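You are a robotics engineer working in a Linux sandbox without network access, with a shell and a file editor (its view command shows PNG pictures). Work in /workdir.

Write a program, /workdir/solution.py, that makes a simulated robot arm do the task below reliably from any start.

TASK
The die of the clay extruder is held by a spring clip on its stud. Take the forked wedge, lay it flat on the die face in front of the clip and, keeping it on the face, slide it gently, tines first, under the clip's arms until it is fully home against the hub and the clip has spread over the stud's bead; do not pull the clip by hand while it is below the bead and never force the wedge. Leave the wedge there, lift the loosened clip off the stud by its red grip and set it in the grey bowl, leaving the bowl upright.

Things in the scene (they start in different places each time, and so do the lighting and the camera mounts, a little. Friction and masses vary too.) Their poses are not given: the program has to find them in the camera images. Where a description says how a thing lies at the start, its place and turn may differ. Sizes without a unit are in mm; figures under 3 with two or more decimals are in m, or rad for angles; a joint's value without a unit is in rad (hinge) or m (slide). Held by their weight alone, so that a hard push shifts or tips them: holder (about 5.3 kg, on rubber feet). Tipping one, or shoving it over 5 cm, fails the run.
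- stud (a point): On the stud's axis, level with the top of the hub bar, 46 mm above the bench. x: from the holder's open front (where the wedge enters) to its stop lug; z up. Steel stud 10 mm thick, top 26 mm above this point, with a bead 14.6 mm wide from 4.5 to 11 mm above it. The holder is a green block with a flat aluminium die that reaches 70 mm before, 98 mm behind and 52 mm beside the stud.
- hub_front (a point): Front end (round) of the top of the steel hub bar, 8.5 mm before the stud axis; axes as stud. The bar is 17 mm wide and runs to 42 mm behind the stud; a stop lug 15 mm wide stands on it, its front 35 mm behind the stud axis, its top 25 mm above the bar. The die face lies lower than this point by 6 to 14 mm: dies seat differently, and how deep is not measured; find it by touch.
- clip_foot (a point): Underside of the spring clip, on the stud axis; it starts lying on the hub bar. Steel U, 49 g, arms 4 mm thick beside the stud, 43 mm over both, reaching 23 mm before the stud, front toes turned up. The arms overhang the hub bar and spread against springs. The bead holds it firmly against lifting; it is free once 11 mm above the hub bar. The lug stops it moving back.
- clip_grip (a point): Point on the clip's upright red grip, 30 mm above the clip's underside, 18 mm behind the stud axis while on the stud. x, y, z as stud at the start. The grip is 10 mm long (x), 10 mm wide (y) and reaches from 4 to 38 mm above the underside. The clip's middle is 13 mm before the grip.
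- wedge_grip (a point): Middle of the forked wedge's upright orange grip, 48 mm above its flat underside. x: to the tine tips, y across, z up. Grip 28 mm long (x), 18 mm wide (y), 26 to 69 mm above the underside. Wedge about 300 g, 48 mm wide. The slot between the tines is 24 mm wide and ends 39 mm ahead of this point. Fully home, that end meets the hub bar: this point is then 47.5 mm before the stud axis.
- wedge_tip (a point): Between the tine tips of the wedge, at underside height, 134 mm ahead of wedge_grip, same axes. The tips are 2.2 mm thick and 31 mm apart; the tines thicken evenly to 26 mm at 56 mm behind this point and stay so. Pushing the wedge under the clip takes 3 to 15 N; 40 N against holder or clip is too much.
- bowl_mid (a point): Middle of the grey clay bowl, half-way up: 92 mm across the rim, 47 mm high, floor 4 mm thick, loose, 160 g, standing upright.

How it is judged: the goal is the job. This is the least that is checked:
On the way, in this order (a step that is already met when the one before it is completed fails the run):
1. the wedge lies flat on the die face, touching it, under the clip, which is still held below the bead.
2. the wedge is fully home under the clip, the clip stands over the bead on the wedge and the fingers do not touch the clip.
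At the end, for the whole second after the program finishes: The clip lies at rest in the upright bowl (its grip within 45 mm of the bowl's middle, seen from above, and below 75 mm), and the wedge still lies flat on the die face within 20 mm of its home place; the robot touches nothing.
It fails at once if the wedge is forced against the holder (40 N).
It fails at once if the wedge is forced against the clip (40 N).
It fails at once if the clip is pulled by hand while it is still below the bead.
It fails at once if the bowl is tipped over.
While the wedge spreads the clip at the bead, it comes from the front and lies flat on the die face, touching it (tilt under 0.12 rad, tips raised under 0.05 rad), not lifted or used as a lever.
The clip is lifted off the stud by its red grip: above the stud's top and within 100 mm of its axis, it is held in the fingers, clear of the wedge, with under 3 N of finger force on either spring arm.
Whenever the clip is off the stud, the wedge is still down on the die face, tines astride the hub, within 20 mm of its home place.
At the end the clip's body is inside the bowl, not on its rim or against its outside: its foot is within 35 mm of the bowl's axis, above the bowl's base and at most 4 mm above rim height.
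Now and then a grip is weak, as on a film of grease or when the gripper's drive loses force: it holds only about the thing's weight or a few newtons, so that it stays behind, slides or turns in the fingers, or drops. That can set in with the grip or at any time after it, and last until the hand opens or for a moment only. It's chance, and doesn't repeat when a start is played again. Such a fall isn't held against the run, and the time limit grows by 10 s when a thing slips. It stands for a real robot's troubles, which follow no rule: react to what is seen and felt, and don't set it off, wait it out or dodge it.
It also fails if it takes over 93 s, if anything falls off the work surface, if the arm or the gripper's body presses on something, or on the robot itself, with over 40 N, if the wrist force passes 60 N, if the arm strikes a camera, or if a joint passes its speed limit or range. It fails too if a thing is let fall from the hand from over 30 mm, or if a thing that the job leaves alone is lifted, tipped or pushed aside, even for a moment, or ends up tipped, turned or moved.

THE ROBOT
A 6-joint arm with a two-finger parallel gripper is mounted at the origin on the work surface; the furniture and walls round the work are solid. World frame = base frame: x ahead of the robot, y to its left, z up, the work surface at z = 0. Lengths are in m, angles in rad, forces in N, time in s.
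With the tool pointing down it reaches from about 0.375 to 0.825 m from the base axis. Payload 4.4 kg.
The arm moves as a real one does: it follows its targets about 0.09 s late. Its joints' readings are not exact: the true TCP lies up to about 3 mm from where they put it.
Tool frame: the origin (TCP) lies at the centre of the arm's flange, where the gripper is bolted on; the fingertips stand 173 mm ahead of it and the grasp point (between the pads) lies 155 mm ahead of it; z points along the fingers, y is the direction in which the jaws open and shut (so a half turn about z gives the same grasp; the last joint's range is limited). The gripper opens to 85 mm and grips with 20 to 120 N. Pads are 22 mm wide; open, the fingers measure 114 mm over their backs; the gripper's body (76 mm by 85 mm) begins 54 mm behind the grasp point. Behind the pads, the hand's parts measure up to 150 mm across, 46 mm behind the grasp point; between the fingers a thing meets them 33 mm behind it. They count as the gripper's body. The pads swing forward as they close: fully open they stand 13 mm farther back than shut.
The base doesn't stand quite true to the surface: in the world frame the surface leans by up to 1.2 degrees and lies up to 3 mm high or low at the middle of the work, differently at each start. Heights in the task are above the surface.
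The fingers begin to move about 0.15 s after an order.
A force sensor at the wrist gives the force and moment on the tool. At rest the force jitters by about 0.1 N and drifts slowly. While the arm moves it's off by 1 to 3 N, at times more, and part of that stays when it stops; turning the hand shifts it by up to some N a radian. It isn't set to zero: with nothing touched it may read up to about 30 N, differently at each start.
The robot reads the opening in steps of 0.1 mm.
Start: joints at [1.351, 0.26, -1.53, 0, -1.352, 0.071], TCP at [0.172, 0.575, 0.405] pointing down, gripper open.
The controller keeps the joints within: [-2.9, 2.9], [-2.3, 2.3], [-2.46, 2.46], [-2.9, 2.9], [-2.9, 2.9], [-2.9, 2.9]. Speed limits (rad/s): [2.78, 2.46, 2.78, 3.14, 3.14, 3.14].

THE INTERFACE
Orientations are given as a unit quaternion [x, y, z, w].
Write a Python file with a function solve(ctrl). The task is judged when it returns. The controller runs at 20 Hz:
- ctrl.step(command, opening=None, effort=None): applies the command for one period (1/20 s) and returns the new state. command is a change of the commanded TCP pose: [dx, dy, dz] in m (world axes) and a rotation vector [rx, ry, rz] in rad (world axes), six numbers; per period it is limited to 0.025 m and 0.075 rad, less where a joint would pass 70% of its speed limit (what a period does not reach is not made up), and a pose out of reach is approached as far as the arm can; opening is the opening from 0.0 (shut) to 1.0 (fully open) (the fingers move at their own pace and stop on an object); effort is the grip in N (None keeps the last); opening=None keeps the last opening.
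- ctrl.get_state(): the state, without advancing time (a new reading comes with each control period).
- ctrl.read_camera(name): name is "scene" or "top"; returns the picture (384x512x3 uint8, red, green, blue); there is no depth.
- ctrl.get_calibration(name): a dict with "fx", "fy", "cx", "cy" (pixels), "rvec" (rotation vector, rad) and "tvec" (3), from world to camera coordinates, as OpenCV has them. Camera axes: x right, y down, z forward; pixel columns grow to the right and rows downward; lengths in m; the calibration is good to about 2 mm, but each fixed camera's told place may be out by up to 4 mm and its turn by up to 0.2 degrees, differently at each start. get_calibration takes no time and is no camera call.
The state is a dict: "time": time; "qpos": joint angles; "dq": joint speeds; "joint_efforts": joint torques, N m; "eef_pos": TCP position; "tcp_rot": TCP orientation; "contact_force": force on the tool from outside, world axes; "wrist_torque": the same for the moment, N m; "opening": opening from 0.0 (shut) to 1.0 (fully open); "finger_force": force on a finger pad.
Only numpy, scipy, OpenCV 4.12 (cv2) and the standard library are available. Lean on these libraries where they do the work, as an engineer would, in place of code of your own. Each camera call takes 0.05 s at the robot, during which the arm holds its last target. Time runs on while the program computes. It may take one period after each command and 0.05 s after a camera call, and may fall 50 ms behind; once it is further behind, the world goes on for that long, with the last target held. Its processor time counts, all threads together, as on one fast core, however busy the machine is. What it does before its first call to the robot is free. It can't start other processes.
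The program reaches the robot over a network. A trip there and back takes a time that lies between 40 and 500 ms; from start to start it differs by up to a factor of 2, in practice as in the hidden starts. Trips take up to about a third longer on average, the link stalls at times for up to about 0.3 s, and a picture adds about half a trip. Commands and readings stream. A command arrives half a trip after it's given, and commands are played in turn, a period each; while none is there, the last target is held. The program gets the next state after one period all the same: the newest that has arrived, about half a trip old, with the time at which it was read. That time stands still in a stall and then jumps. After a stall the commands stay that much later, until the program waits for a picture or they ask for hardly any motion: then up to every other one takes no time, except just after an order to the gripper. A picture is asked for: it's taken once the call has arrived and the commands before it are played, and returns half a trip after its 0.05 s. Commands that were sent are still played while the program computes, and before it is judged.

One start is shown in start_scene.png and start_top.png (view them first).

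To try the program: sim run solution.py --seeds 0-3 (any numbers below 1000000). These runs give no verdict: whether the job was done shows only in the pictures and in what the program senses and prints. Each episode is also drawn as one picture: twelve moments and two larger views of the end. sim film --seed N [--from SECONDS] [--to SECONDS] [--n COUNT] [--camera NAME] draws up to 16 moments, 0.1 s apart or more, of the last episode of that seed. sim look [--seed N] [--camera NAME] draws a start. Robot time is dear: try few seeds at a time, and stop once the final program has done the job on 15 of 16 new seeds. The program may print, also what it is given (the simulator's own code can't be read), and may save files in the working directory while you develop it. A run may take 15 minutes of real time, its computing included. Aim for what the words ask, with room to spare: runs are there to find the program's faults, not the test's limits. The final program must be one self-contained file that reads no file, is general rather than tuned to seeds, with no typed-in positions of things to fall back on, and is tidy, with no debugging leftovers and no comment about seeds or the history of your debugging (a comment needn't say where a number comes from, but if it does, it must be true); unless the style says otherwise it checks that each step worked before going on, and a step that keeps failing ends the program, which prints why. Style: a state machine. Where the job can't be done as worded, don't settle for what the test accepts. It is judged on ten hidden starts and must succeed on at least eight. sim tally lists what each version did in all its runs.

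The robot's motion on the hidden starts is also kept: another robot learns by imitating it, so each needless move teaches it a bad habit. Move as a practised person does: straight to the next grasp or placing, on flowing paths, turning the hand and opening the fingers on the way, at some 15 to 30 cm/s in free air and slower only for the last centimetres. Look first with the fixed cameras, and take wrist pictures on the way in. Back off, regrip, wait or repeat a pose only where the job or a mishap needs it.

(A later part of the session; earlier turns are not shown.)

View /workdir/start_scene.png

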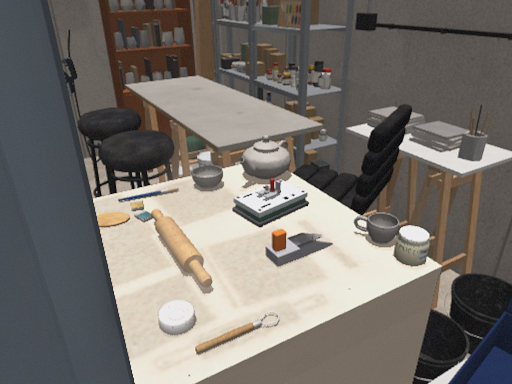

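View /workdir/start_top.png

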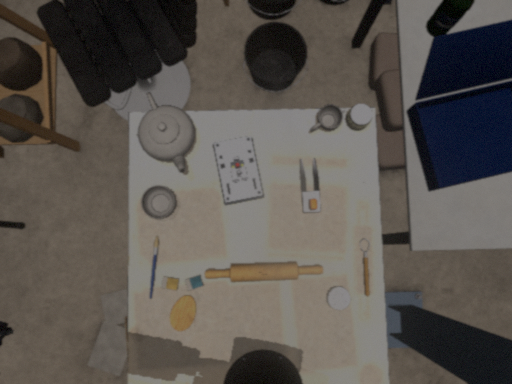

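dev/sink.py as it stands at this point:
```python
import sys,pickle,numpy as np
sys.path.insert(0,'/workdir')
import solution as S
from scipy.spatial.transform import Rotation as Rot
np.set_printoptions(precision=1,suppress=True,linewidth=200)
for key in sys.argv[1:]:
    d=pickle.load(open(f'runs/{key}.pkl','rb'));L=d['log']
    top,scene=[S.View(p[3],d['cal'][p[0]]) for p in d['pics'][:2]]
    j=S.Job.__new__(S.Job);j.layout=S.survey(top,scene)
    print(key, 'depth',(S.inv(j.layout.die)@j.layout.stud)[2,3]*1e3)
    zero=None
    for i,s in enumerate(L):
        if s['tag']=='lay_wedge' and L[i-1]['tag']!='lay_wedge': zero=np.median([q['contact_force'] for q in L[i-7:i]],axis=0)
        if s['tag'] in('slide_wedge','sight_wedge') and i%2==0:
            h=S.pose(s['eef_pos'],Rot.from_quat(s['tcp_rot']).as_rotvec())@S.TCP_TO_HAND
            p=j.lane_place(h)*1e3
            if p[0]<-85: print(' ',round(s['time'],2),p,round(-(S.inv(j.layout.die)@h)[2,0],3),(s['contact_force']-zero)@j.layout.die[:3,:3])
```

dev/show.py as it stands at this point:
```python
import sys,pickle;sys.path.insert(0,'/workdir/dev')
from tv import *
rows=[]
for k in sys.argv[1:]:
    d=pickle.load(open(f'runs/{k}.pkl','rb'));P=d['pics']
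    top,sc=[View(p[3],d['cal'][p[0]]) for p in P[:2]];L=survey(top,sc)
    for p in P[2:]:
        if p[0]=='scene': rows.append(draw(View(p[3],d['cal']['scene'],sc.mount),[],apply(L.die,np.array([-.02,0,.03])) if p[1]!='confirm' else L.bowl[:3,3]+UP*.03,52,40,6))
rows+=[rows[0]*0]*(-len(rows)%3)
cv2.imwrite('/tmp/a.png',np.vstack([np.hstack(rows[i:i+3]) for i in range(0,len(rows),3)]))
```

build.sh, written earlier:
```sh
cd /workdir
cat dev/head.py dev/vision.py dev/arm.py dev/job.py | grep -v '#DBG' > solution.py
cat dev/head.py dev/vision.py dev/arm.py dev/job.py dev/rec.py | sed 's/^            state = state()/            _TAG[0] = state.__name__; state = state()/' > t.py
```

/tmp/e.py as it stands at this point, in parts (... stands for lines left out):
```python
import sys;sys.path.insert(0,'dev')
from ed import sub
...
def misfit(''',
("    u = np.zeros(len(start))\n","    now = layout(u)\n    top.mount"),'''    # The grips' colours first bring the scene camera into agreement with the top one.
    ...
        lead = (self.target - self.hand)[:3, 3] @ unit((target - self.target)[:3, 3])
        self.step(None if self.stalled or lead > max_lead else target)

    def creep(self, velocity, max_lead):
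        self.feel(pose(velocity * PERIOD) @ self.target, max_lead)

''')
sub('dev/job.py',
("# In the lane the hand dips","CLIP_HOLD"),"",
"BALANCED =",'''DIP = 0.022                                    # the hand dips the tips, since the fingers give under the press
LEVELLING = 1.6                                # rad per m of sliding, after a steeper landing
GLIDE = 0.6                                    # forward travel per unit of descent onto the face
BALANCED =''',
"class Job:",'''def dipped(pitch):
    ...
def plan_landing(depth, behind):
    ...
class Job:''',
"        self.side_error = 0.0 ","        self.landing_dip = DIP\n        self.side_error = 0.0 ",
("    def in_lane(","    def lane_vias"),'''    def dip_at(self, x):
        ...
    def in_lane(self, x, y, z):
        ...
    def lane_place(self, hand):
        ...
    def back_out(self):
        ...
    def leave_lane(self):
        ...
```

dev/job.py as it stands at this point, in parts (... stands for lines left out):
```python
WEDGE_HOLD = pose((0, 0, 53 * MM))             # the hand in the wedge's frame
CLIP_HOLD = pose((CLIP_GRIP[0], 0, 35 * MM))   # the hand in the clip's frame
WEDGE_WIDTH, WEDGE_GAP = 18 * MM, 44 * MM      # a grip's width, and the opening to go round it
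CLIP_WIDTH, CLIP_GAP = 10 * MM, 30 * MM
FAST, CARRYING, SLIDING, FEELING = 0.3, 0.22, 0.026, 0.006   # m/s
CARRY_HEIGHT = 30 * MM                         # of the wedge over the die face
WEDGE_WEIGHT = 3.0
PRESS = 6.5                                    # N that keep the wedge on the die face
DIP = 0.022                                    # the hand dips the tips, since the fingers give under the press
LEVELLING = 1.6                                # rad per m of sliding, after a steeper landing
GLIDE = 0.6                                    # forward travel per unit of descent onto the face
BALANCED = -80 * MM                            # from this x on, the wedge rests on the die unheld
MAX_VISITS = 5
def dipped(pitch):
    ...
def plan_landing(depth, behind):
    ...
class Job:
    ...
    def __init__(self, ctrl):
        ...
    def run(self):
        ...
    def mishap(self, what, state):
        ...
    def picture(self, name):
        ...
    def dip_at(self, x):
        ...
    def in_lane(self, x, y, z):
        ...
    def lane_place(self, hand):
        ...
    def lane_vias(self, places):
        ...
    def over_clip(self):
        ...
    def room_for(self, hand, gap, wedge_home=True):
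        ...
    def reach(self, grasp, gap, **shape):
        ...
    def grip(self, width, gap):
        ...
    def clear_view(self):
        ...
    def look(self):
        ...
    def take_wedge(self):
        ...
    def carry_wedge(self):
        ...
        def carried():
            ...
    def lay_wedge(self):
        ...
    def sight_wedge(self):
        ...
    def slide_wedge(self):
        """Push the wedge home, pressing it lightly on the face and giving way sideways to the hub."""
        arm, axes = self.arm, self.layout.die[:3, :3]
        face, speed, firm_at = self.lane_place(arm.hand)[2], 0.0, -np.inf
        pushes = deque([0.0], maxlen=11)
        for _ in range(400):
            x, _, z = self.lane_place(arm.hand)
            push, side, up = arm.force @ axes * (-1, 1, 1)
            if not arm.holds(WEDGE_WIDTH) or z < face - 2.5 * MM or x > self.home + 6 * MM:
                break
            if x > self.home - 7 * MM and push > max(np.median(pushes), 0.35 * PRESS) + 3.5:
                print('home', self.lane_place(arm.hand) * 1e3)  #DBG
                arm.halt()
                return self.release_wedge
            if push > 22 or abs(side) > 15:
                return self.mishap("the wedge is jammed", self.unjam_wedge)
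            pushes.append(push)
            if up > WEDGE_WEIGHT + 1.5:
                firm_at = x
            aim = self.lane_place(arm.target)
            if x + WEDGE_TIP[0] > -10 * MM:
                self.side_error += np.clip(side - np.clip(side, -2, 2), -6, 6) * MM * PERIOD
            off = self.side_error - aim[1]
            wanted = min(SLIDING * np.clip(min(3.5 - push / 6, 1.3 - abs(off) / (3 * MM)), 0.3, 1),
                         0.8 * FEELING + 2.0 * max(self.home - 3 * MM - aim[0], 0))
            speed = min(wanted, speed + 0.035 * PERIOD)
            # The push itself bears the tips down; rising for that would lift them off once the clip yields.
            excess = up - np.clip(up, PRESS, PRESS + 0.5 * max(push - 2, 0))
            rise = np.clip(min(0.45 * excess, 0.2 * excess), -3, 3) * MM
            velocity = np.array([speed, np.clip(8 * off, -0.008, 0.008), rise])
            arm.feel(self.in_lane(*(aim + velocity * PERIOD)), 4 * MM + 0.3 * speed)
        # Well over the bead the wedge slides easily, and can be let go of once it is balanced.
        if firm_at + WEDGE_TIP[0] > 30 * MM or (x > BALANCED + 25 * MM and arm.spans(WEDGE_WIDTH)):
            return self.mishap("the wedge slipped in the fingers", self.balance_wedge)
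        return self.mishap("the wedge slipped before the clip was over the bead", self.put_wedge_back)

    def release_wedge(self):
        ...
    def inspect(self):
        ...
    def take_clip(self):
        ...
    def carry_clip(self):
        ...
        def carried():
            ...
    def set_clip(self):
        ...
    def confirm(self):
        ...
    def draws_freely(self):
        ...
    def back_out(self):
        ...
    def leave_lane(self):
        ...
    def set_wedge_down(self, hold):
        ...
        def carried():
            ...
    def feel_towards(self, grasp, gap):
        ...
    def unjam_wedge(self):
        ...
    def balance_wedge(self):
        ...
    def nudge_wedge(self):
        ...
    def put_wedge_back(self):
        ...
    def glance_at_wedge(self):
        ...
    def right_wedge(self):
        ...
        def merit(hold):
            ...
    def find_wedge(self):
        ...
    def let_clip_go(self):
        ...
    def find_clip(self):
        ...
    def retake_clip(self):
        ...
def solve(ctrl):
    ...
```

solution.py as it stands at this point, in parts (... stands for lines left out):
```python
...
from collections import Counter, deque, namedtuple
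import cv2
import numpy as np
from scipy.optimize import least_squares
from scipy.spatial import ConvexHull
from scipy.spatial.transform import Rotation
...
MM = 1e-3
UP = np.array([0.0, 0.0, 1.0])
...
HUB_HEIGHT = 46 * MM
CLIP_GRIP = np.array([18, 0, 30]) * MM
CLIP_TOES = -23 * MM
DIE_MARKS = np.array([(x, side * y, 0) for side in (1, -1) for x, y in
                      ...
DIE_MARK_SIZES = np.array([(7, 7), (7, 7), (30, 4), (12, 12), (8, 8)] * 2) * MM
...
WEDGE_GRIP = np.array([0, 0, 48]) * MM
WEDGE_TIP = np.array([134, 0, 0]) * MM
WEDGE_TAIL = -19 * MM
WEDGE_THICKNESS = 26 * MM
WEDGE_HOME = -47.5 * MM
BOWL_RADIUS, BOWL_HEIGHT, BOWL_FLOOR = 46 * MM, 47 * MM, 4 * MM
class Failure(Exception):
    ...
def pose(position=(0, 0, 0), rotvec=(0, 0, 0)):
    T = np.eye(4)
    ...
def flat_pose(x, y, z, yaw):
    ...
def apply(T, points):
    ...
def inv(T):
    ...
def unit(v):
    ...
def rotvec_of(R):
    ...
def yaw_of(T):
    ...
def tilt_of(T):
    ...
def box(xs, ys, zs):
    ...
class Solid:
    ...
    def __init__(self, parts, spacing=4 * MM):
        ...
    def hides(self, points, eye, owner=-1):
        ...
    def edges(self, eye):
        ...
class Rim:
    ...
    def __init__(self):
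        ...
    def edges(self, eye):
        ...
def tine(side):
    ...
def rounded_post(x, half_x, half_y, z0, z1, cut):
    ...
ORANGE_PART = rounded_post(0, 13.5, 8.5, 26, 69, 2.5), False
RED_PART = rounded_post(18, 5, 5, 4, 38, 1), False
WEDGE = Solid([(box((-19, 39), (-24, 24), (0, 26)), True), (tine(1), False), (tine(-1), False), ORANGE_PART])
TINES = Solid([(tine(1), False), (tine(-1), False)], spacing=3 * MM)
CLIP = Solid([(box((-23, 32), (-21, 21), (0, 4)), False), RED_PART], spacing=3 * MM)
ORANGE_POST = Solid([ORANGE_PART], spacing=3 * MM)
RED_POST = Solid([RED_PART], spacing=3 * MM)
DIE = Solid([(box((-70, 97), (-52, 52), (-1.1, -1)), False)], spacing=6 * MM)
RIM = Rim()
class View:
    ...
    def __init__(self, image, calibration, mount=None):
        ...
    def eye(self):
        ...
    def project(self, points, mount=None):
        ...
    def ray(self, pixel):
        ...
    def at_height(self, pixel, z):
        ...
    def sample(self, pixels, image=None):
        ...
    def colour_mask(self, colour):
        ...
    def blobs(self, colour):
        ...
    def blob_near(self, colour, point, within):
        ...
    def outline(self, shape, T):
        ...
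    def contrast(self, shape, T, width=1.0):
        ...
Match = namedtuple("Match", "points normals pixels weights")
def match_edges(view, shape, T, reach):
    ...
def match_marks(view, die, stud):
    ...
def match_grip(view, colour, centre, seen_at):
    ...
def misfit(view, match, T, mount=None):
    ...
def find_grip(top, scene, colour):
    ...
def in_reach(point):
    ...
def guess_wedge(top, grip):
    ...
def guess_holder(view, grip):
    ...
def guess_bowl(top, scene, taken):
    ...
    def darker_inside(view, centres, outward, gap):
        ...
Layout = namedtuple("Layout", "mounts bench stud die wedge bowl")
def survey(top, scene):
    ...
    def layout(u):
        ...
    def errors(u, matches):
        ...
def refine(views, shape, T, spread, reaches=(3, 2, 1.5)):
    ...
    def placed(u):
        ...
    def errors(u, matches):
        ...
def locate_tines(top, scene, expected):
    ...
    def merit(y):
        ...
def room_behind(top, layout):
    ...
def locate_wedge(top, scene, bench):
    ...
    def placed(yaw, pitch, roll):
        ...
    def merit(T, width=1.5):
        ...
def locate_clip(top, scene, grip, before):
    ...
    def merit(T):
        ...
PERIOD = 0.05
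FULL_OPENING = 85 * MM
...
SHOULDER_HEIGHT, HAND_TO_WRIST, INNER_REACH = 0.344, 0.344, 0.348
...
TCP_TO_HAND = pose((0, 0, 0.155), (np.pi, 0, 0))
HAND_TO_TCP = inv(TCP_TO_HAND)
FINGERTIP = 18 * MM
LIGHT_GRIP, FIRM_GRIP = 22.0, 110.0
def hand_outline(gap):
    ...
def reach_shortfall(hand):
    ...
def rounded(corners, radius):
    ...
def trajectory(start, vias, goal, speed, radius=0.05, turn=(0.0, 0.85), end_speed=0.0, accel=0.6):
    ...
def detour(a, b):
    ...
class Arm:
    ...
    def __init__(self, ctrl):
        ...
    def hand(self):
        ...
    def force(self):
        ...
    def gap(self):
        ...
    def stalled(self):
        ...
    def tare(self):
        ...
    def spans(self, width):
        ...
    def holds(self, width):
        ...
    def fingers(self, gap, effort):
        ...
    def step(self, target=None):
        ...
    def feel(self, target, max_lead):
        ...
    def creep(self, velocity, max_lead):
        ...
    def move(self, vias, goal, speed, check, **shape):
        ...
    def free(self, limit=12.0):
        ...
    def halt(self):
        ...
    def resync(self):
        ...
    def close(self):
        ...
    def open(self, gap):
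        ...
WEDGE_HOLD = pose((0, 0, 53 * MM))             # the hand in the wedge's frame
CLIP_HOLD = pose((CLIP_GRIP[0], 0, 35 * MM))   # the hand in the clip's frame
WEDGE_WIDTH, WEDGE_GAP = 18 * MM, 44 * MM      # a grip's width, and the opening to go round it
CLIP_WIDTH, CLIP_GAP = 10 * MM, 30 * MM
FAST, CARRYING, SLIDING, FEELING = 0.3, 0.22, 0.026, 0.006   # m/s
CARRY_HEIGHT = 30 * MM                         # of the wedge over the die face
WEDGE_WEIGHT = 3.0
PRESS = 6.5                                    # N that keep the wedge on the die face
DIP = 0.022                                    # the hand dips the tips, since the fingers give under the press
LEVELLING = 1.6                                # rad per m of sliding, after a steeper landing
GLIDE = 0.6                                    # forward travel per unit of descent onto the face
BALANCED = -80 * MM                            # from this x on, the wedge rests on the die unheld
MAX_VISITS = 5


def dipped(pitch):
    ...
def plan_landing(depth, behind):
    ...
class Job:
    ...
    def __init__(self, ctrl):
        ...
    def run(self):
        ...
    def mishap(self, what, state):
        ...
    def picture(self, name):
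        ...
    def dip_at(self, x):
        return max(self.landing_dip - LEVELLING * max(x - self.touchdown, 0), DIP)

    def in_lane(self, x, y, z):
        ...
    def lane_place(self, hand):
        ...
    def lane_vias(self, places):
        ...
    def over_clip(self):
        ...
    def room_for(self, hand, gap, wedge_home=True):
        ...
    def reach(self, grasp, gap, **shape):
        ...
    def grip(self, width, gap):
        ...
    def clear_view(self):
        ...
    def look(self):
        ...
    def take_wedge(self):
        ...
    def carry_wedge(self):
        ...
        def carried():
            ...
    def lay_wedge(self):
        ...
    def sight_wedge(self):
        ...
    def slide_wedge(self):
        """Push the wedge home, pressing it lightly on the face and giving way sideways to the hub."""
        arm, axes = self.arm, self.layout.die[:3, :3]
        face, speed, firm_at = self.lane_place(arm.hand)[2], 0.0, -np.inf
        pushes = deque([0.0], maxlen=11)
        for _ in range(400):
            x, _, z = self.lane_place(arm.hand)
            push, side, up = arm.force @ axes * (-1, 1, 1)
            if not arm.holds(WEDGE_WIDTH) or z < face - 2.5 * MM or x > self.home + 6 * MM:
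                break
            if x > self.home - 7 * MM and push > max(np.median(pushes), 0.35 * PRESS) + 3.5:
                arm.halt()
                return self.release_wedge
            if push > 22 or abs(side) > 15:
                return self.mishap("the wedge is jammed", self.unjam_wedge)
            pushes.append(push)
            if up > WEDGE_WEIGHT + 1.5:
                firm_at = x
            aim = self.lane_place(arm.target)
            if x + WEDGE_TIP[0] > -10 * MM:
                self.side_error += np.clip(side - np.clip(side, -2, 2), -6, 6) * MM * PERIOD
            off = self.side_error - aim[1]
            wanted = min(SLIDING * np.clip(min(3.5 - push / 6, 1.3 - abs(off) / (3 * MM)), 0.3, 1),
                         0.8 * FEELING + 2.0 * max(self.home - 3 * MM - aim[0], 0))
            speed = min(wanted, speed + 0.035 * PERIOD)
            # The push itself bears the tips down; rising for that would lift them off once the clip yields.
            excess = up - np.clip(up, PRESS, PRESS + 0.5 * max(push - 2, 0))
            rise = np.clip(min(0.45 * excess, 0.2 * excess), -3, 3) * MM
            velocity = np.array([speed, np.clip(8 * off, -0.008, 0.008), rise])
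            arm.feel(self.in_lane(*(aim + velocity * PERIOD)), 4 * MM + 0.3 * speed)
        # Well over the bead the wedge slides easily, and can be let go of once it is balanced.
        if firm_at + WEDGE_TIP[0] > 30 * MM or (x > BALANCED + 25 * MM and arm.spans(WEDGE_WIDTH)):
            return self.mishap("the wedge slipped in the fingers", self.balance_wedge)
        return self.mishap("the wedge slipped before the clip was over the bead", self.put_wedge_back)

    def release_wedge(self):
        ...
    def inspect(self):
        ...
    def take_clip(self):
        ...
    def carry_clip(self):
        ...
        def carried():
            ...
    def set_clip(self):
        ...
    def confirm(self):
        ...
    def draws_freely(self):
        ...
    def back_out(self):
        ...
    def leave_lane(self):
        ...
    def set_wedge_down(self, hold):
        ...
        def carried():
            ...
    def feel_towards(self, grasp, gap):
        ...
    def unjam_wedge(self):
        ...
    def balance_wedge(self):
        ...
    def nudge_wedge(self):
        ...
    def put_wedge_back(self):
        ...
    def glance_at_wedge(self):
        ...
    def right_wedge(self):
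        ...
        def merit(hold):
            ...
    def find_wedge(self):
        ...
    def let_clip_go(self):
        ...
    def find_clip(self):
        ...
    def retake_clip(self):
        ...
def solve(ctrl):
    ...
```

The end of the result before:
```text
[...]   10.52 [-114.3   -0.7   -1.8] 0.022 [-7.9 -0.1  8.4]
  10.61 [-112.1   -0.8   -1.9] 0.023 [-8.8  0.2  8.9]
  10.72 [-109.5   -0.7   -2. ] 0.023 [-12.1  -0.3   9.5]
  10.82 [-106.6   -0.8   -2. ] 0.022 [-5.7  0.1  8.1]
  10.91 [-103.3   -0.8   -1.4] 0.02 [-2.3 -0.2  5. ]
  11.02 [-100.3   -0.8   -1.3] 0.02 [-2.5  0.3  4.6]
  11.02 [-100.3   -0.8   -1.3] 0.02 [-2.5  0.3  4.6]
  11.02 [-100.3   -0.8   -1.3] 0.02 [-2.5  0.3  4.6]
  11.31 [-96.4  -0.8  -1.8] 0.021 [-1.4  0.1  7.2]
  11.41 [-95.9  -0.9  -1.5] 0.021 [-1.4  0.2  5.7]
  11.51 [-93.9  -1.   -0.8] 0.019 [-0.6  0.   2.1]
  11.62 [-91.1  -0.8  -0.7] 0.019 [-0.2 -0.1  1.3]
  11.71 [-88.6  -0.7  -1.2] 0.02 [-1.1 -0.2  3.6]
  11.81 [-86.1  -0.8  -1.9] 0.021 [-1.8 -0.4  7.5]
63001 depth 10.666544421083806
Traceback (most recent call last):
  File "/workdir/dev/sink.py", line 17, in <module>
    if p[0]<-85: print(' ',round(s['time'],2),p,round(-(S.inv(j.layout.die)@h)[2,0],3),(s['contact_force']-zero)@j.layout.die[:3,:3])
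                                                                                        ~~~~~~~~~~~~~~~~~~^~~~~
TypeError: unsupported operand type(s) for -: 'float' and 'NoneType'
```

```bash
cd /workdir && cat > /tmp/e.py <<'E'
import sys; sys.path.insert(0,'dev')
from ed import sub
sub('dev/job.py',
"LEVELLING * max(x - self.touchdown, 0)", "LEVELLING * max(x - self.touchdown - 8 * MM, 0)",
"LEVELLING = 1.6 ", "GIVE = 0.2 * MM                                # how far the fingers give per N on the tips\nLEVELLING = 1.6 ",
"""        face, speed, firm_at = self.lane_place(arm.hand)[2], 0.0, -np.inf
        pushes = deque([0.0], maxlen=11)
""","""        face = self.lane_place(arm.hand)[2] + GIVE * arm.force[2]
        speed, firm_at, pushes = 0.0, -np.inf, deque([0.0], maxlen=11)
""",
"z < face - 2.5 * MM or", "z + GIVE * up < face - 3.5 * MM or")
E
cat dev/ed.py; python3 /tmp/e.py && sh dev/build.sh && grep -n "GIVE" solution.py; python3 -m pyflakes solution.py 2>&1 | head; awk 'length>120{print FILENAME": "FNR}' solution.py; grep -n -i "seed\|dbg\|debug" solution.py
```

```text
def sub(f,*pairs):
    s=open(f).read()
    for a,b in zip(pairs[::2],pairs[1::2]):
        if isinstance(a,tuple):
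            i=s.index(a[0]);j=s.index(a[1],i);s=s[:i]+b+s[j:]
        else:
            assert s.count(a)==1,(s.count(a),a);s=s.replace(a,b)
    open(f,'w').write(s)
683:GIVE = 0.2 * MM                                # how far the fingers give per N on the tips
885:        face = self.lane_place(arm.hand)[2] + GIVE * arm.force[2]
890:            if not arm.holds(WEDGE_WIDTH) or z + GIVE * up < face - 3.5 * MM or x > self.home + 6 * MM:
```

```bash
cd /workdir && python3 - <<'E'
import ast,re,collections
src=open('solution.py').read();t=ast.parse(src)
loads=collections.Counter()
for n in ast.walk(t):
    if isinstance(n,ast.Name) and isinstance(n.ctx,ast.Load): loads[n.id]+=1
    if isinstance(n,ast.Attribute) and isinstance(n.ctx,ast.Load): loads[n.attr]+=1
for n in ast.walk(t):
    if isinstance(n,(ast.FunctionDef,ast.ClassDef)) and not loads[n.name]: print('unused def',n.name)
    if isinstance(n,ast.Attribute) and isinstance(n.ctx,ast.Store) and not loads[n.attr]: print('unused attr',n.attr)
    if isinstance(n,ast.Name) and isinstance(n.ctx,ast.Store) and not loads[n.id]: print('unused',n.id,n.lineno)
    if isinstance(n,ast.FunctionDef):
        st={m.id for m in ast.walk(n) if isinstance(m,ast.Name) and isinstance(m.ctx,ast.Store)}|{a.arg for a in n.args.args}
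        ld={m.id for m in ast.walk(n) if isinstance(m,ast.Name) and isinstance(m.ctx,ast.Load)}
        if st-ld-{'_','self'}: print(n.name,st-ld)
E
cat dev/inj.py >> t.py; echo "_PLAN={'42875':('carry_wedge',3,20,8)}" >> t.py; sim run t.py --seeds 0,102 2>&1 | tail -60
```

```text
unused def solve
unused def __init__
unused def __init__
unused def __init__
unused def __init__
unused def __init__
unused _ 338
unused _ 433
unused _ 638
unused _ 643
unused _ 651
unused _ 656
unused _ 665
unused _ 785
unused _ 861
unused _ 887
unused _ 999
unused _ 1090
unused _ 1104
unused _ 206
unused _ 206
unused _ 225
unused _ 936
unused _ 945
unused _ 975
unused _ 1080
unused _ 888
seed 0: ran (28.91 s, 0.44 s of it while the program computed)
  peaks (forces smoothed over 0.04 s; joint_speed as a share of its limit): {'wrist_N': 20.15, 'joint_speed': 0.47}
  printed:
    key 42875
    INJECT ('carry_wedge', 3, 20, 8) 5.1167
    5.4 s: the wedge slipped on the way
    glance [-0.31 -5.67  0.07] [-0.  -0.   0.1] 0.4873538911342621 0.6583579182624817
    touch [-165.32    0.38   -0.49] -33.0 0.022
    sight [-164.68    0.28   -1.91] [-165.2     0.36    0.  ]
    home [-46.86  -0.12  -1.46]
    seen -47.675448170415414 -0.7541878467260399
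    clip 0.7800186469286707 -1.4780730634008088
    set -2.7154409547640035 [0.16 0.32 1.33]
    done: the clip is in the bowl
seed 102: ran (24.32 s, 0.47 s of it while the program computed)
  peaks (forces smoothed over 0.04 s; joint_speed as a share of its limit): {'wrist_N': 16.89, 'joint_speed': 0.43}
  printed:
    key 55156
    touch [-156.13    0.03    2.35] -21.39490402824859 0.07199517539309873
    sight [-154.95    0.36    0.59] [-154.62   -0.27   -0.02]
    home [-48.03   0.95   1.73]
    seen -47.961600442731175 1.280753304817417
    clip 0.4216985547889629 -1.4915495346214946
    set -4.150154652177898 [0.28 0.81 1.45]
    done: the clip is in the bowl
seed 0 drawn, picture: /workdir/pics/film_56_0.png
seed 102 drawn, picture: /workdir/pics/film_56_102.png
2 run
```

```bash
cd /workdir && python3 dev/sink.py 55156 | head -40; python3 dev/show.py 55156 42875
```

View /tmp/a.png

```text
55156 depth 11.008493286252335
  9.43 [-154.9    0.4    0.6] 0.071 [-2.2 -0.3 10.4]
  9.53 [-154.9    0.4    0.6] 0.071 [-2.3 -0.1 10.3]
  9.63 [-154.9    0.4    0.6] 0.071 [-2.4 -0.1 10.4]
  9.73 [-154.3    0.6    1. ] 0.07 [-1.6 -0.7  8.6]
  9.83 [-153.3    0.9    1.3] 0.07 [-1.7 -0.4  7.7]
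  9.93 [-152.5    1.1    1.2] 0.071 [-2.  -0.3  7.7]
  10.03 [-151.1    1.     0.9] 0.072 [-2.4  0.2  9.3]
  10.13 [-148.8    1.1    0.9] 0.071 [-2.1  0.2  9.2]
  10.23 [-146.5    1.2    0.9] 0.07 [-2.3 -0.   9.4]
  10.32 [-144.2    1.6    0.7] 0.067 [-2.7 -0.5 10.3]
  10.43 [-141.9    2.     0.5] 0.063 [-2.4  0.  10.9]
  10.53 [-139.7    2.4    0.6] 0.06 [-2.4 -0.4 11. ]
  10.63 [-137.     2.8    0.7] 0.055 [-2.4 -0.2 10.5]
  10.73 [-134.6    3.3    0.7] 0.051 [-2.1  0.3 10.6]
  10.83 [-131.9    3.1    0.8] 0.047 [-2.   0.1 10.2]
  10.93 [-129.3    3.1    0.8] 0.043 [-3.4  0.1 10.7]
  11.03 [-127.1    3.     0.7] 0.04 [-3.6  0.3 10.9]
  11.13 [-124.4    3.     0.8] 0.035 [-4.3  0.6 11.2]
  11.22 [-122.2    3.     0.8] 0.032 [-5.6  0.4 11.3]
  11.32 [-119.9    2.9    0.7] 0.028 [-7.7  0.7 12.4]
  11.43 [-117.6    2.8    0.5] 0.026 [-8.9  0.7 13.6]
  11.53 [-115.3    2.9    0.7] 0.025 [-9.9  0.3 12.9]
  11.63 [-112.7    2.9    0.7] 0.026 [-13.3   0.8  13.2]
  11.73 [-109.9    2.9    0.5] 0.025 [-7.1  0.3 13. ]
  11.73 [-109.9    2.9    0.5] 0.025 [-7.1  0.3 13. ]
  11.73 [-109.9    2.9    0.5] 0.025 [-7.1  0.3 13. ]
  12.03 [-105.     3.1    0.6] 0.024 [-4.1 -0.1 12.4]
  12.12 [-103.8    3.1    1.1] 0.023 [-4.2 -0.8  9.4]
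  12.22 [-101.9    3.2    1.5] 0.023 [-4.1 -1.3  7.5]
  12.32 [-98.9   2.2   1.9] 0.022 [-1.4 -0.1  5.3]
  12.43 [-95.9   1.7   1.9] 0.022 [-1.   0.2  5.7]
  12.53 [-93.    1.3   1.6] 0.022 [-1.5 -0.2  6.8]
  12.63 [-90.5   1.    1.6] 0.022 [-2.1 -0.1  7.3]
  12.73 [-87.8   0.9   1.8] 0.022 [-1.5 -0.4  6. ]
  12.83 [-85.1   0.9   2.1] 0.021 [-1.4 -0.4  5.1]
```

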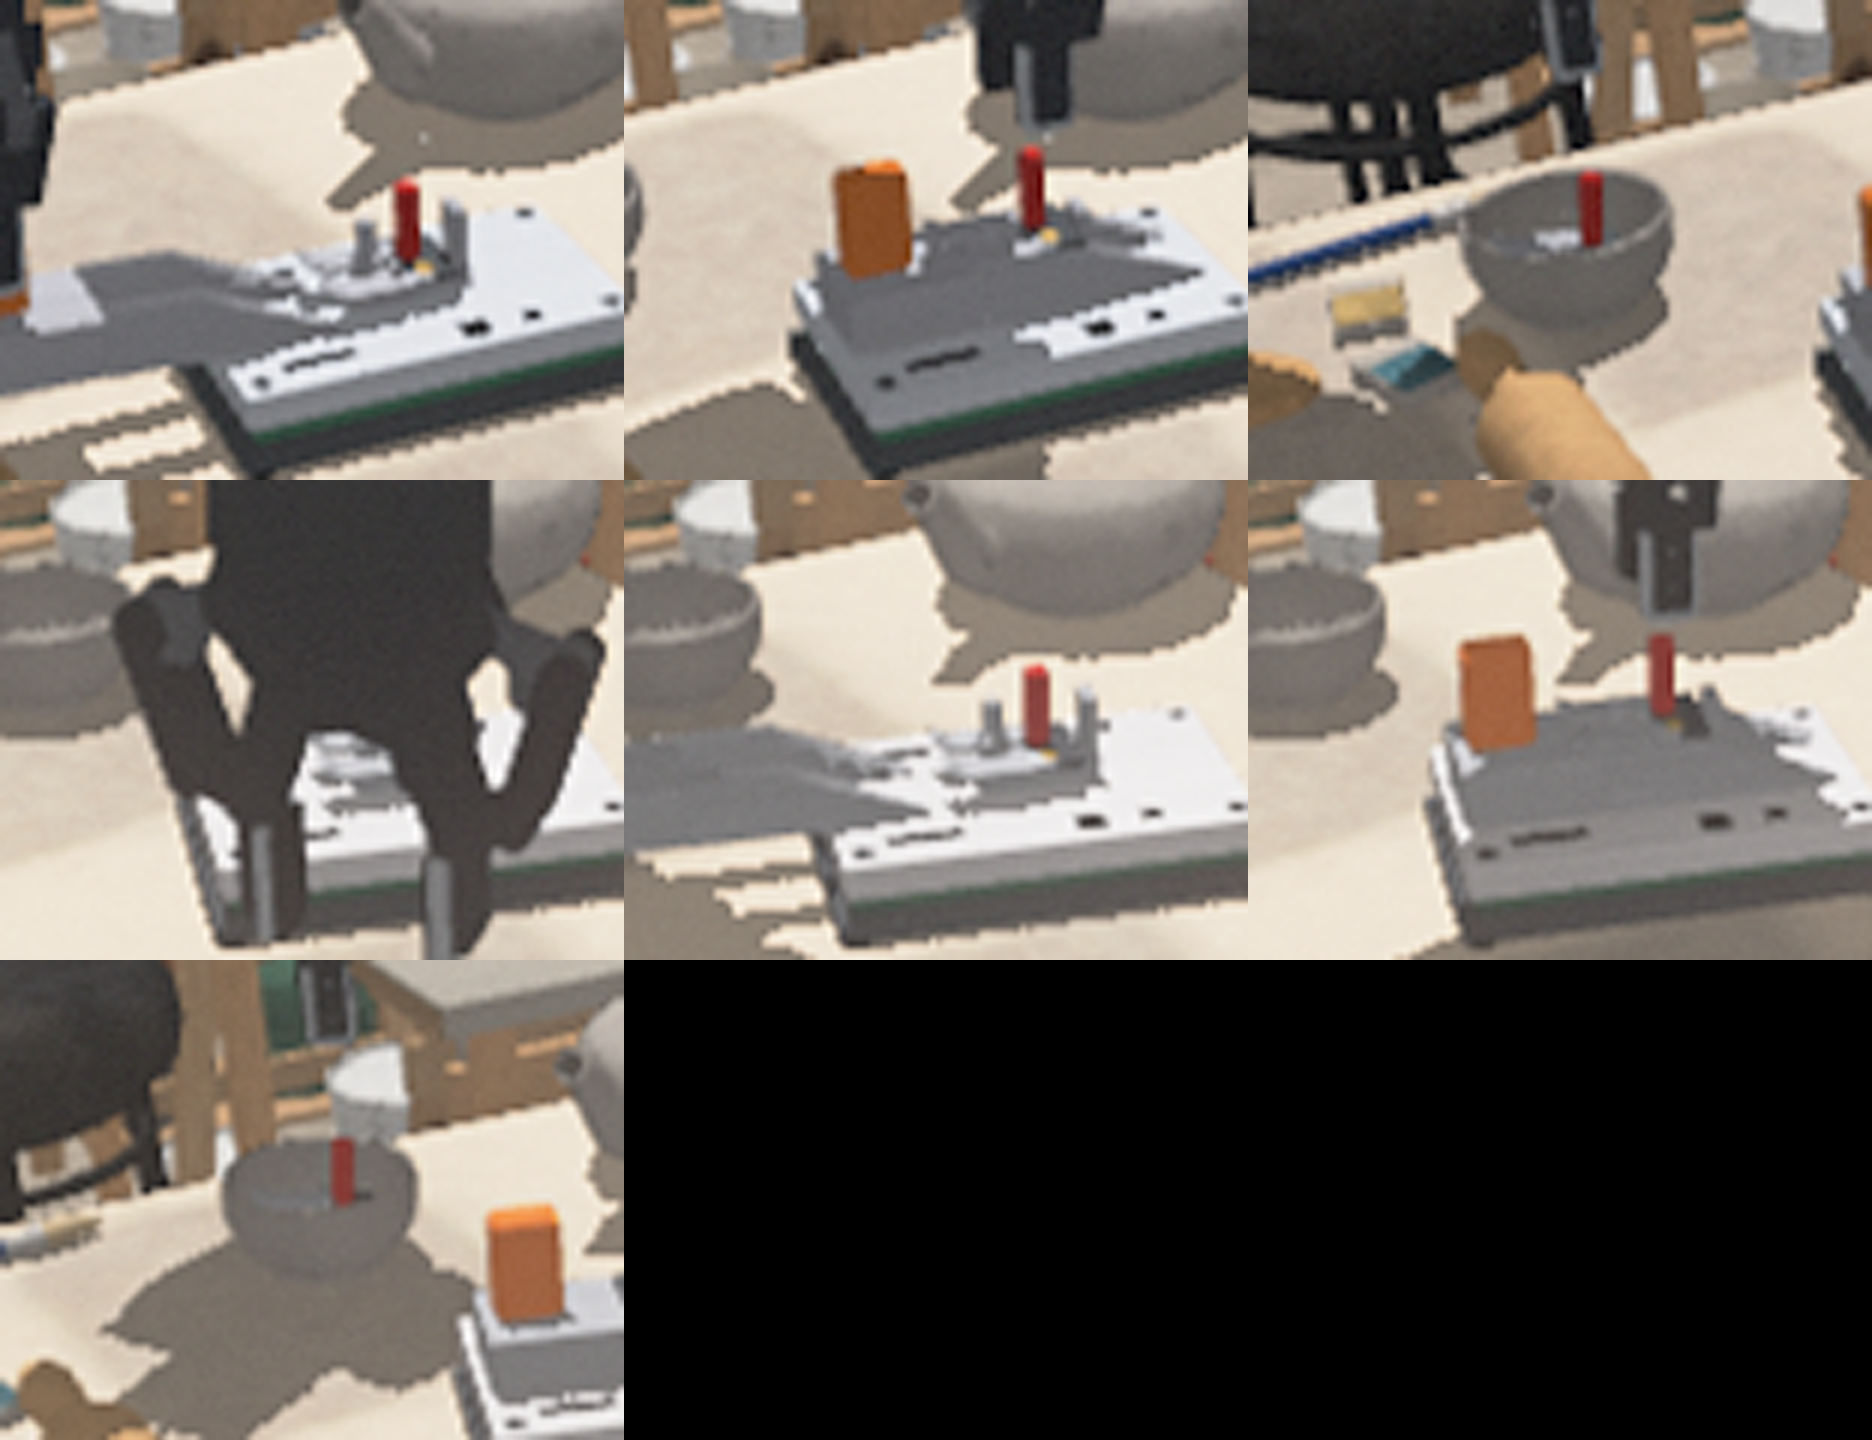

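```bash
cd /workdir && cat > dev/side.py <<'E'
import sys,pickle,numpy as np,glob
sys.path.insert(0,'/workdir')
import solution as S
from scipy.spatial.transform import Rotation as Rot
np.set_printoptions(precision=1,suppress=True,linewidth=200)
for f in sorted(glob.glob('runs/*.pkl')):
    d=pickle.load(open(f,'rb'));L=d['log']
    try:
        top,scene=[S.View(p[3],d['cal'][p[0]]) for p in d['pics'][:2]]
        lay=S.survey(top,scene)
    except Exception as e: continue
    rows=[]
    for s in L:
        if s['tag']=='sight_wedge': rows=[]
        if s['tag']=='slide_wedge':
            h=S.pose(s['eef_pos'],Rot.from_quat(s['tcp_rot']).as_rotvec())@S.TCP_TO_HAND
            w=S.inv(lay.die)@h@S.inv(S.WEDGE_HOLD); rows.append(S.apply(w,S.WEDGE_TIP)*1e3)
    if len(rows)<60: continue
    r=np.array(rows)
    print(f,round(S.yaw_of(lay.die)-np.arctan2(lay.die[1,3],lay.die[0,3]),2),np.interp([-15,-5,5,15,25,35,50],r[:,0],r[:,1])-r[-1,1],r[-1,1].round(1))
E
python3 dev/side.py
```

```text
runs/04669.pkl -0.25 [0.8 0.3 0.3 0.2 0.3 0.5 0.4] 0.3
runs/08561.pkl 0.27 [-0.1 -0.2 -0.3 -0.5 -0.2 -0.1 -0.1] -0.4
runs/11900.pkl 0.16 [ 0.4 -0.7  0.1  0.1  0.1  0.1  0.1] -0.9
runs/13299.pkl -0.28 [3.5 2.  1.8 1.6 1.9 1.7 0.8] 2.0
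runs/13327.pkl 0.19 [-0.9 -2.9 -3.1 -3.2 -3.3 -0.9 -0.1] -3.9
runs/29759.pkl -0.38 [0.9 1.5 0.7 0.6 0.6 0.7 0.3] -3.1
runs/35546.pkl 0.15 [-0.2 -0.3 -0.4 -0.5 -0.5 -0.3 -0.3] 0.3
runs/42875.pkl -0.34 [0.3 0.3 0.3 0.3 0.3 0.6 1. ] -0.1
runs/44549.pkl -0.27 [0.3 0.5 0.5 0.4 0.6 0.7 1.1] -1.2
runs/45823.pkl -0.24 [0.5 0.3 0.2 0.2 0.1 0.4 0.2] 0.8
runs/50261.pkl -0.05 [ 0.4  0.3  0.2 -0.1 -0.   0.   0. ] -1.8
runs/55156.pkl -0.19 [ 0.1  1.4  1.9  1.7  1.7  1.1 -0.1] 1.0
runs/58051.pkl -0.33 [0.5 0.7 0.6 0.3 0.6 0.2 0. ] 0.1
runs/63001.pkl 0.41 [-0.5 -0.6 -0.5  0.   0.1 -0.1 -0.1] -2.8
runs/90080.pkl 0.05 [ 0.2 -0.1 -0.   0.2 -0.  -0.1 -0. ] -2.0
runs/91814.pkl -0.18 [-0.1  0.1  0.1 -0.  -0.2  0.2  0.2] -0.5
```

```bash
cd /workdir && python3 dev/plot.py 13327 7.5 14 /tmp/p.png; python3 dev/plot.py 55156 8.5 14 /tmp/q.png
```

View /tmp/p.png

View /tmp/q.png

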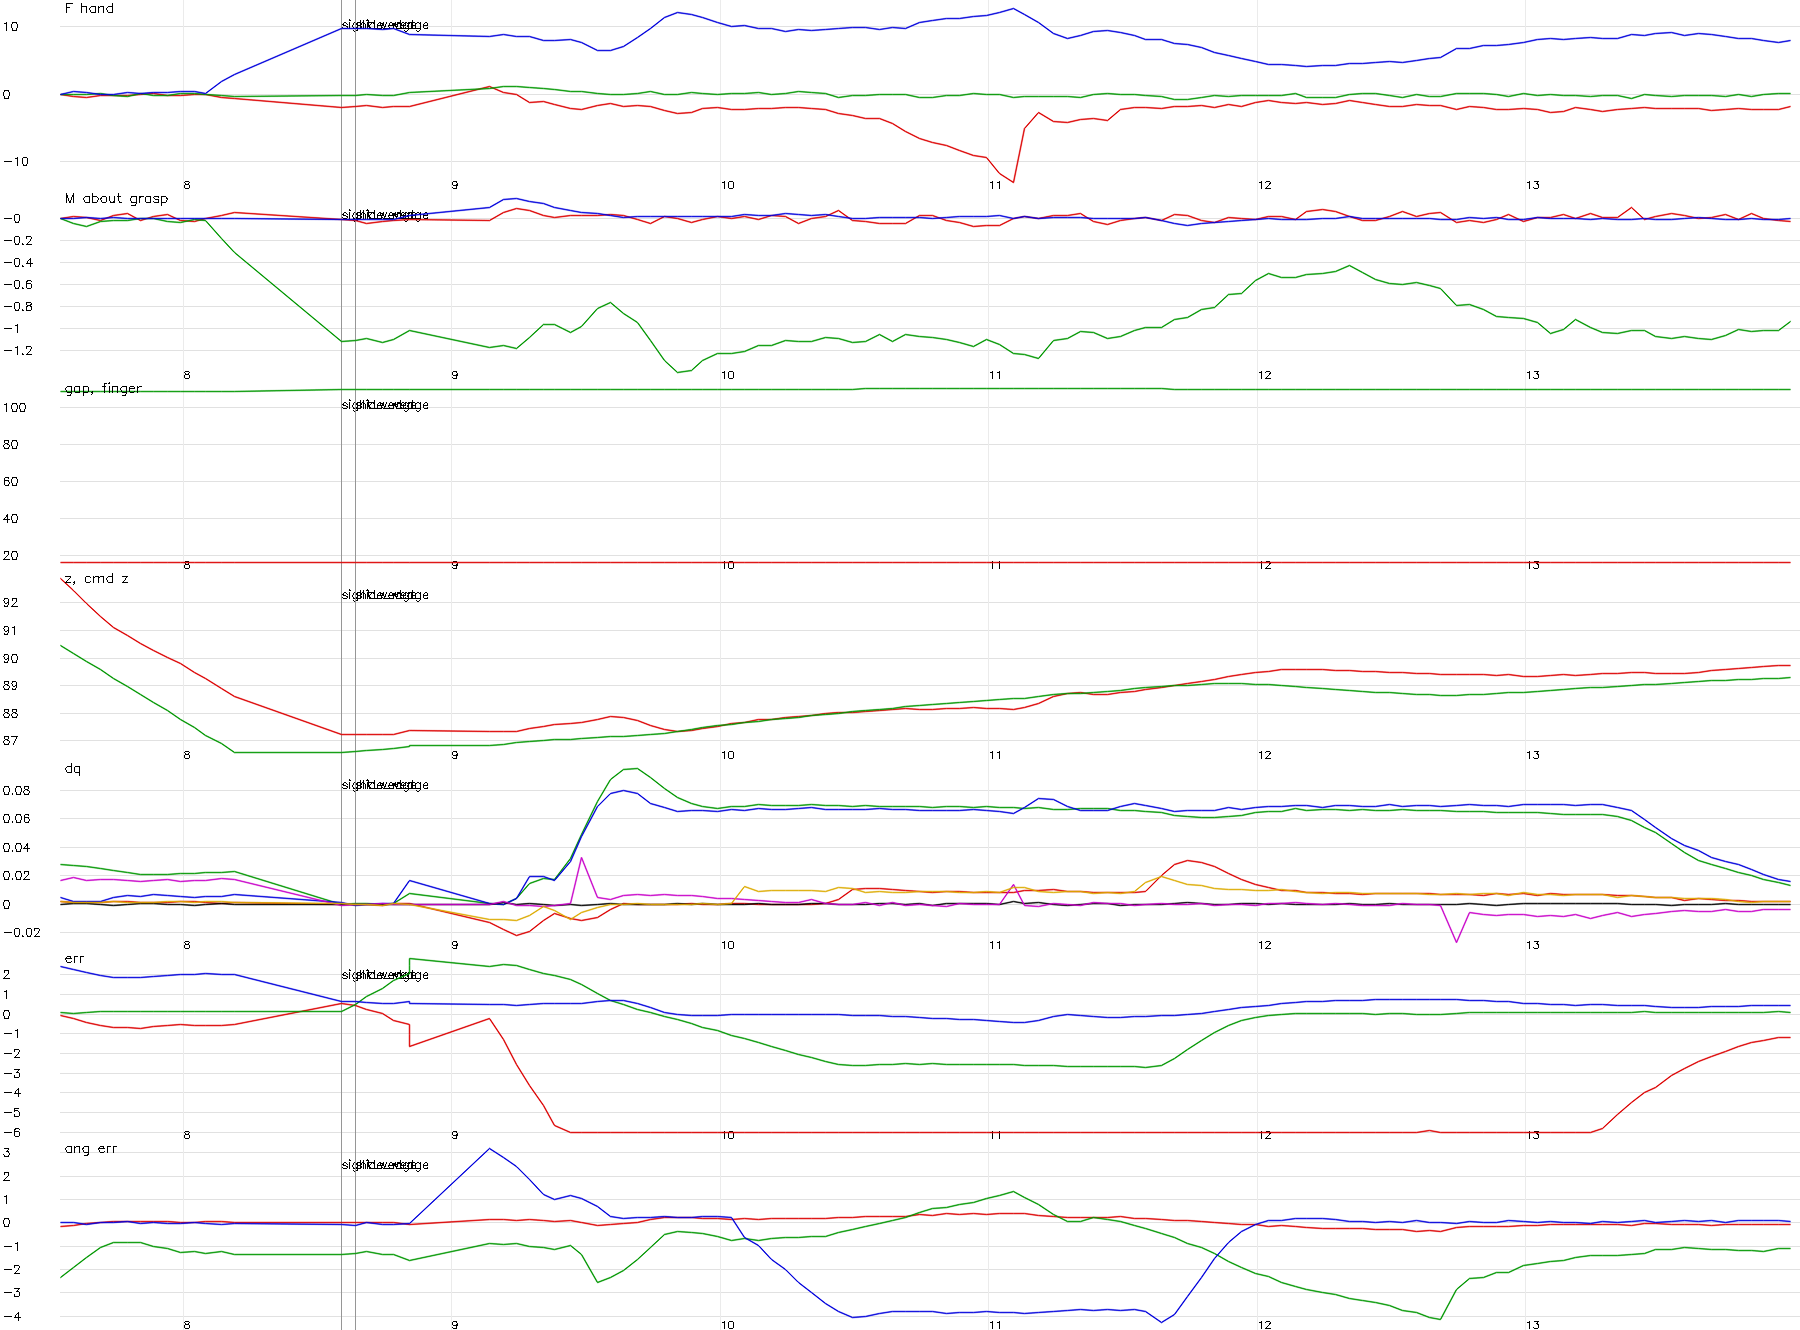

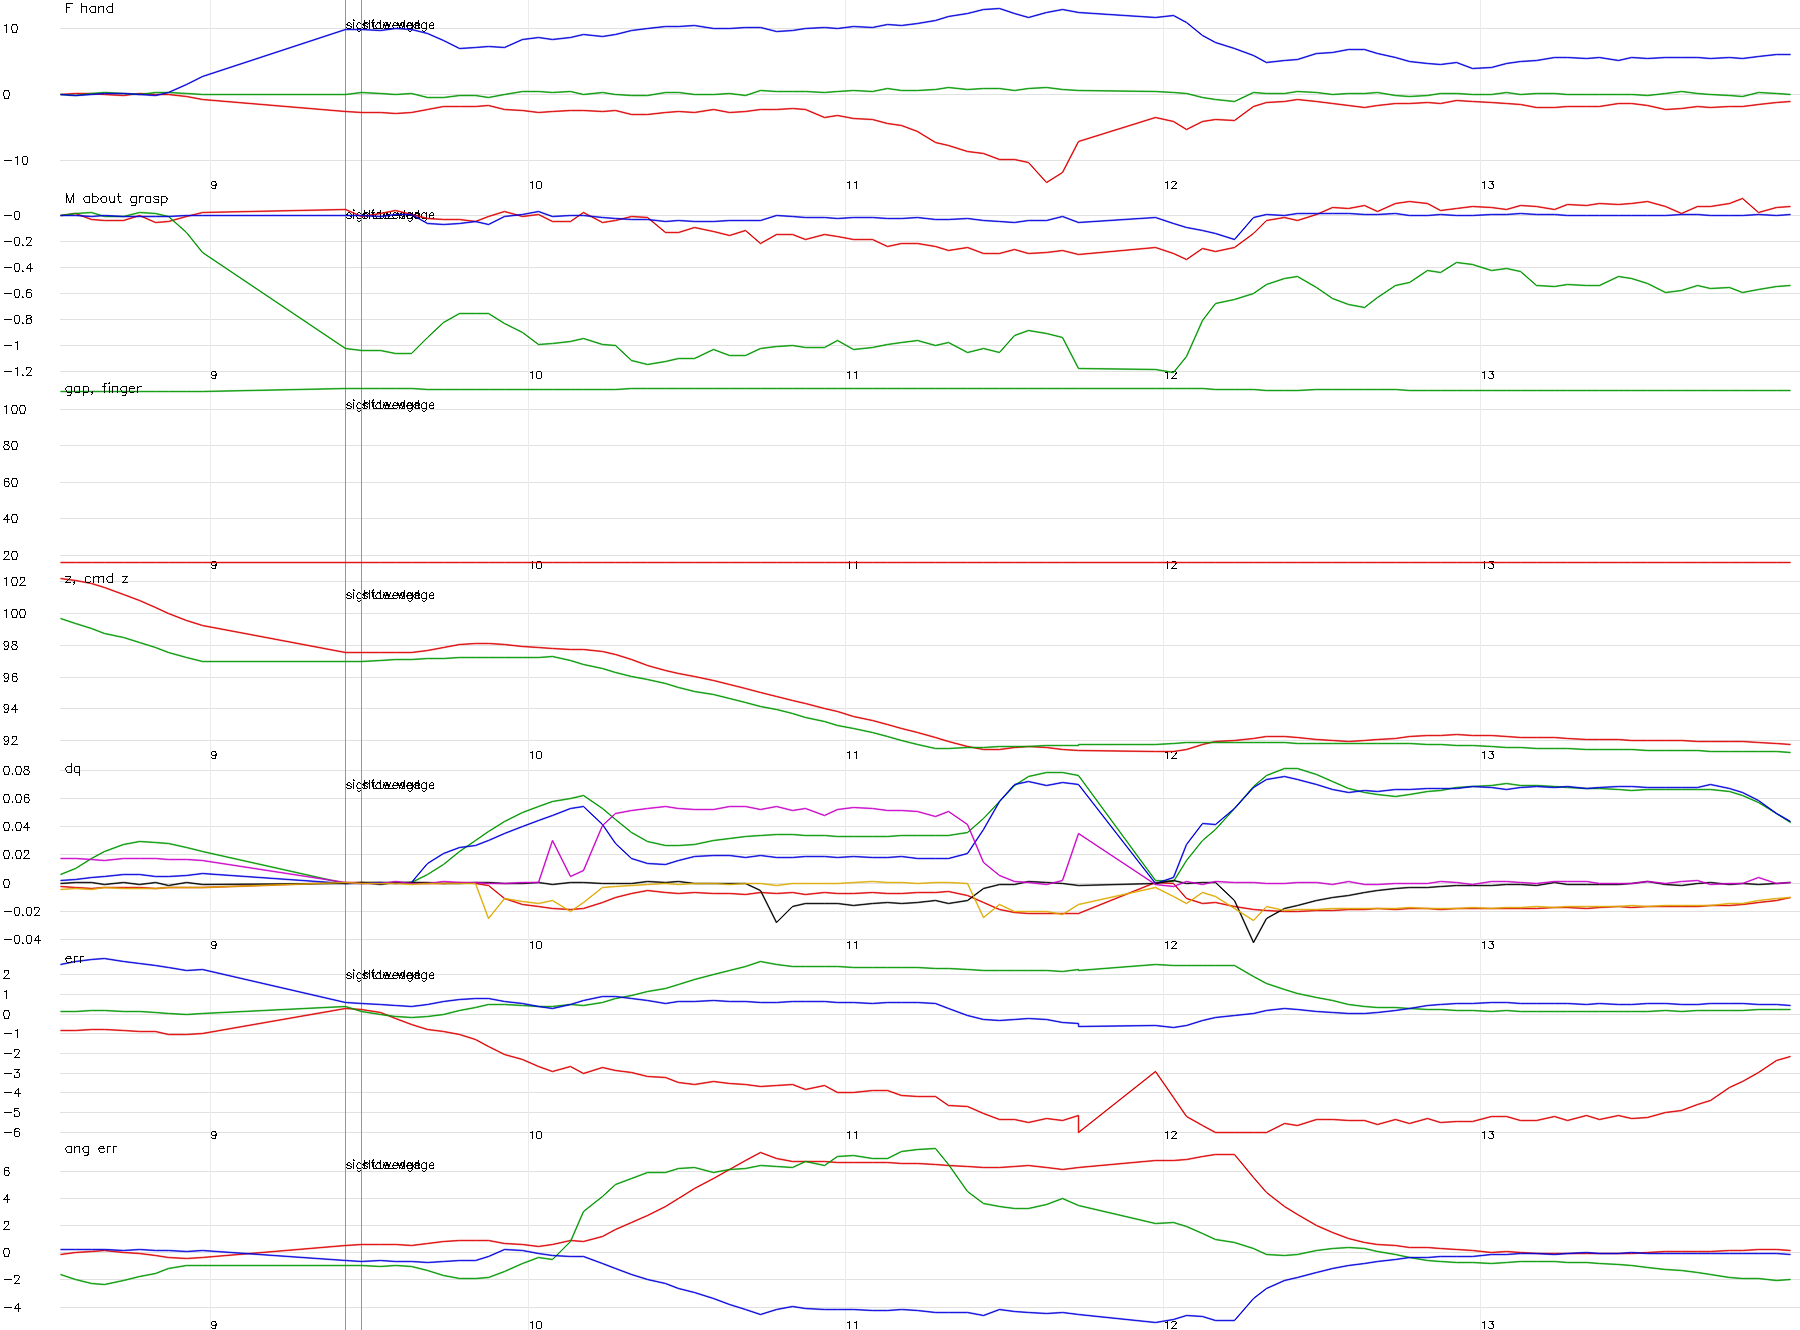

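```bash
cd /workdir && cat > /tmp/e.py <<'E'
import sys; sys.path.insert(0,'dev')
from ed import sub
sub('dev/job.py',
"""            off = self.side_error - aim[1]
""","""            # Slow joints trail their targets, so the steering heeds where the tips are as well.
            tips = apply(inv(self.layout.die) @ arm.hand @ inv(WEDGE_HOLD), WEDGE_TIP)
            off = self.side_error - (aim[1] + tips[1]) / 2
""")
E
python3 /tmp/e.py && sh dev/build.sh && sim run t.py --seeds 101,11 2>&1 | tail -30; python3 dev/side.py | grep "13327\|13299"
```

```text
seed 101: stopped at 6.33 s: the force at the wrist passed 60 N (6.33 s, 0.45 s of it while the program computed)
  peaks (forces smoothed over 0.04 s; joint_speed as a share of its limit): {'wrist_N': 69.51, 'joint_speed': 0.28}
  printed:
    key 13327
    6.3 s: the wedge slipped on the way
seed 11: ran (24.84 s, 0.48 s of it while the program computed)
  peaks (forces smoothed over 0.04 s; joint_speed as a share of its limit): {'wrist_N': 18.25, 'joint_speed': 0.46}
  printed:
    key 13299
    touch [-165.14    0.21   -1.65] -33.0 0.022
    sight [-164.24    0.29   -2.87] [-166.26   -0.23    0.  ]
    home [-46.     0.49  -1.69]
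    seen -47.87270708375269 2.063770003463139
    clip 0.31472647716612734 -2.4951342281468376
    set -2.3723335348951253 [-0.14  0.63  2.03]
    done: the clip is in the bowl
seed 11 drawn, picture: /workdir/pics/film_58_11.png
seed 101 drawn, picture: /workdir/pics/film_58_101.png
2 run
runs/13299.pkl -0.28 [0.5 0.1 0.2 0.  0.3 0.2 0.3] 0.5
```

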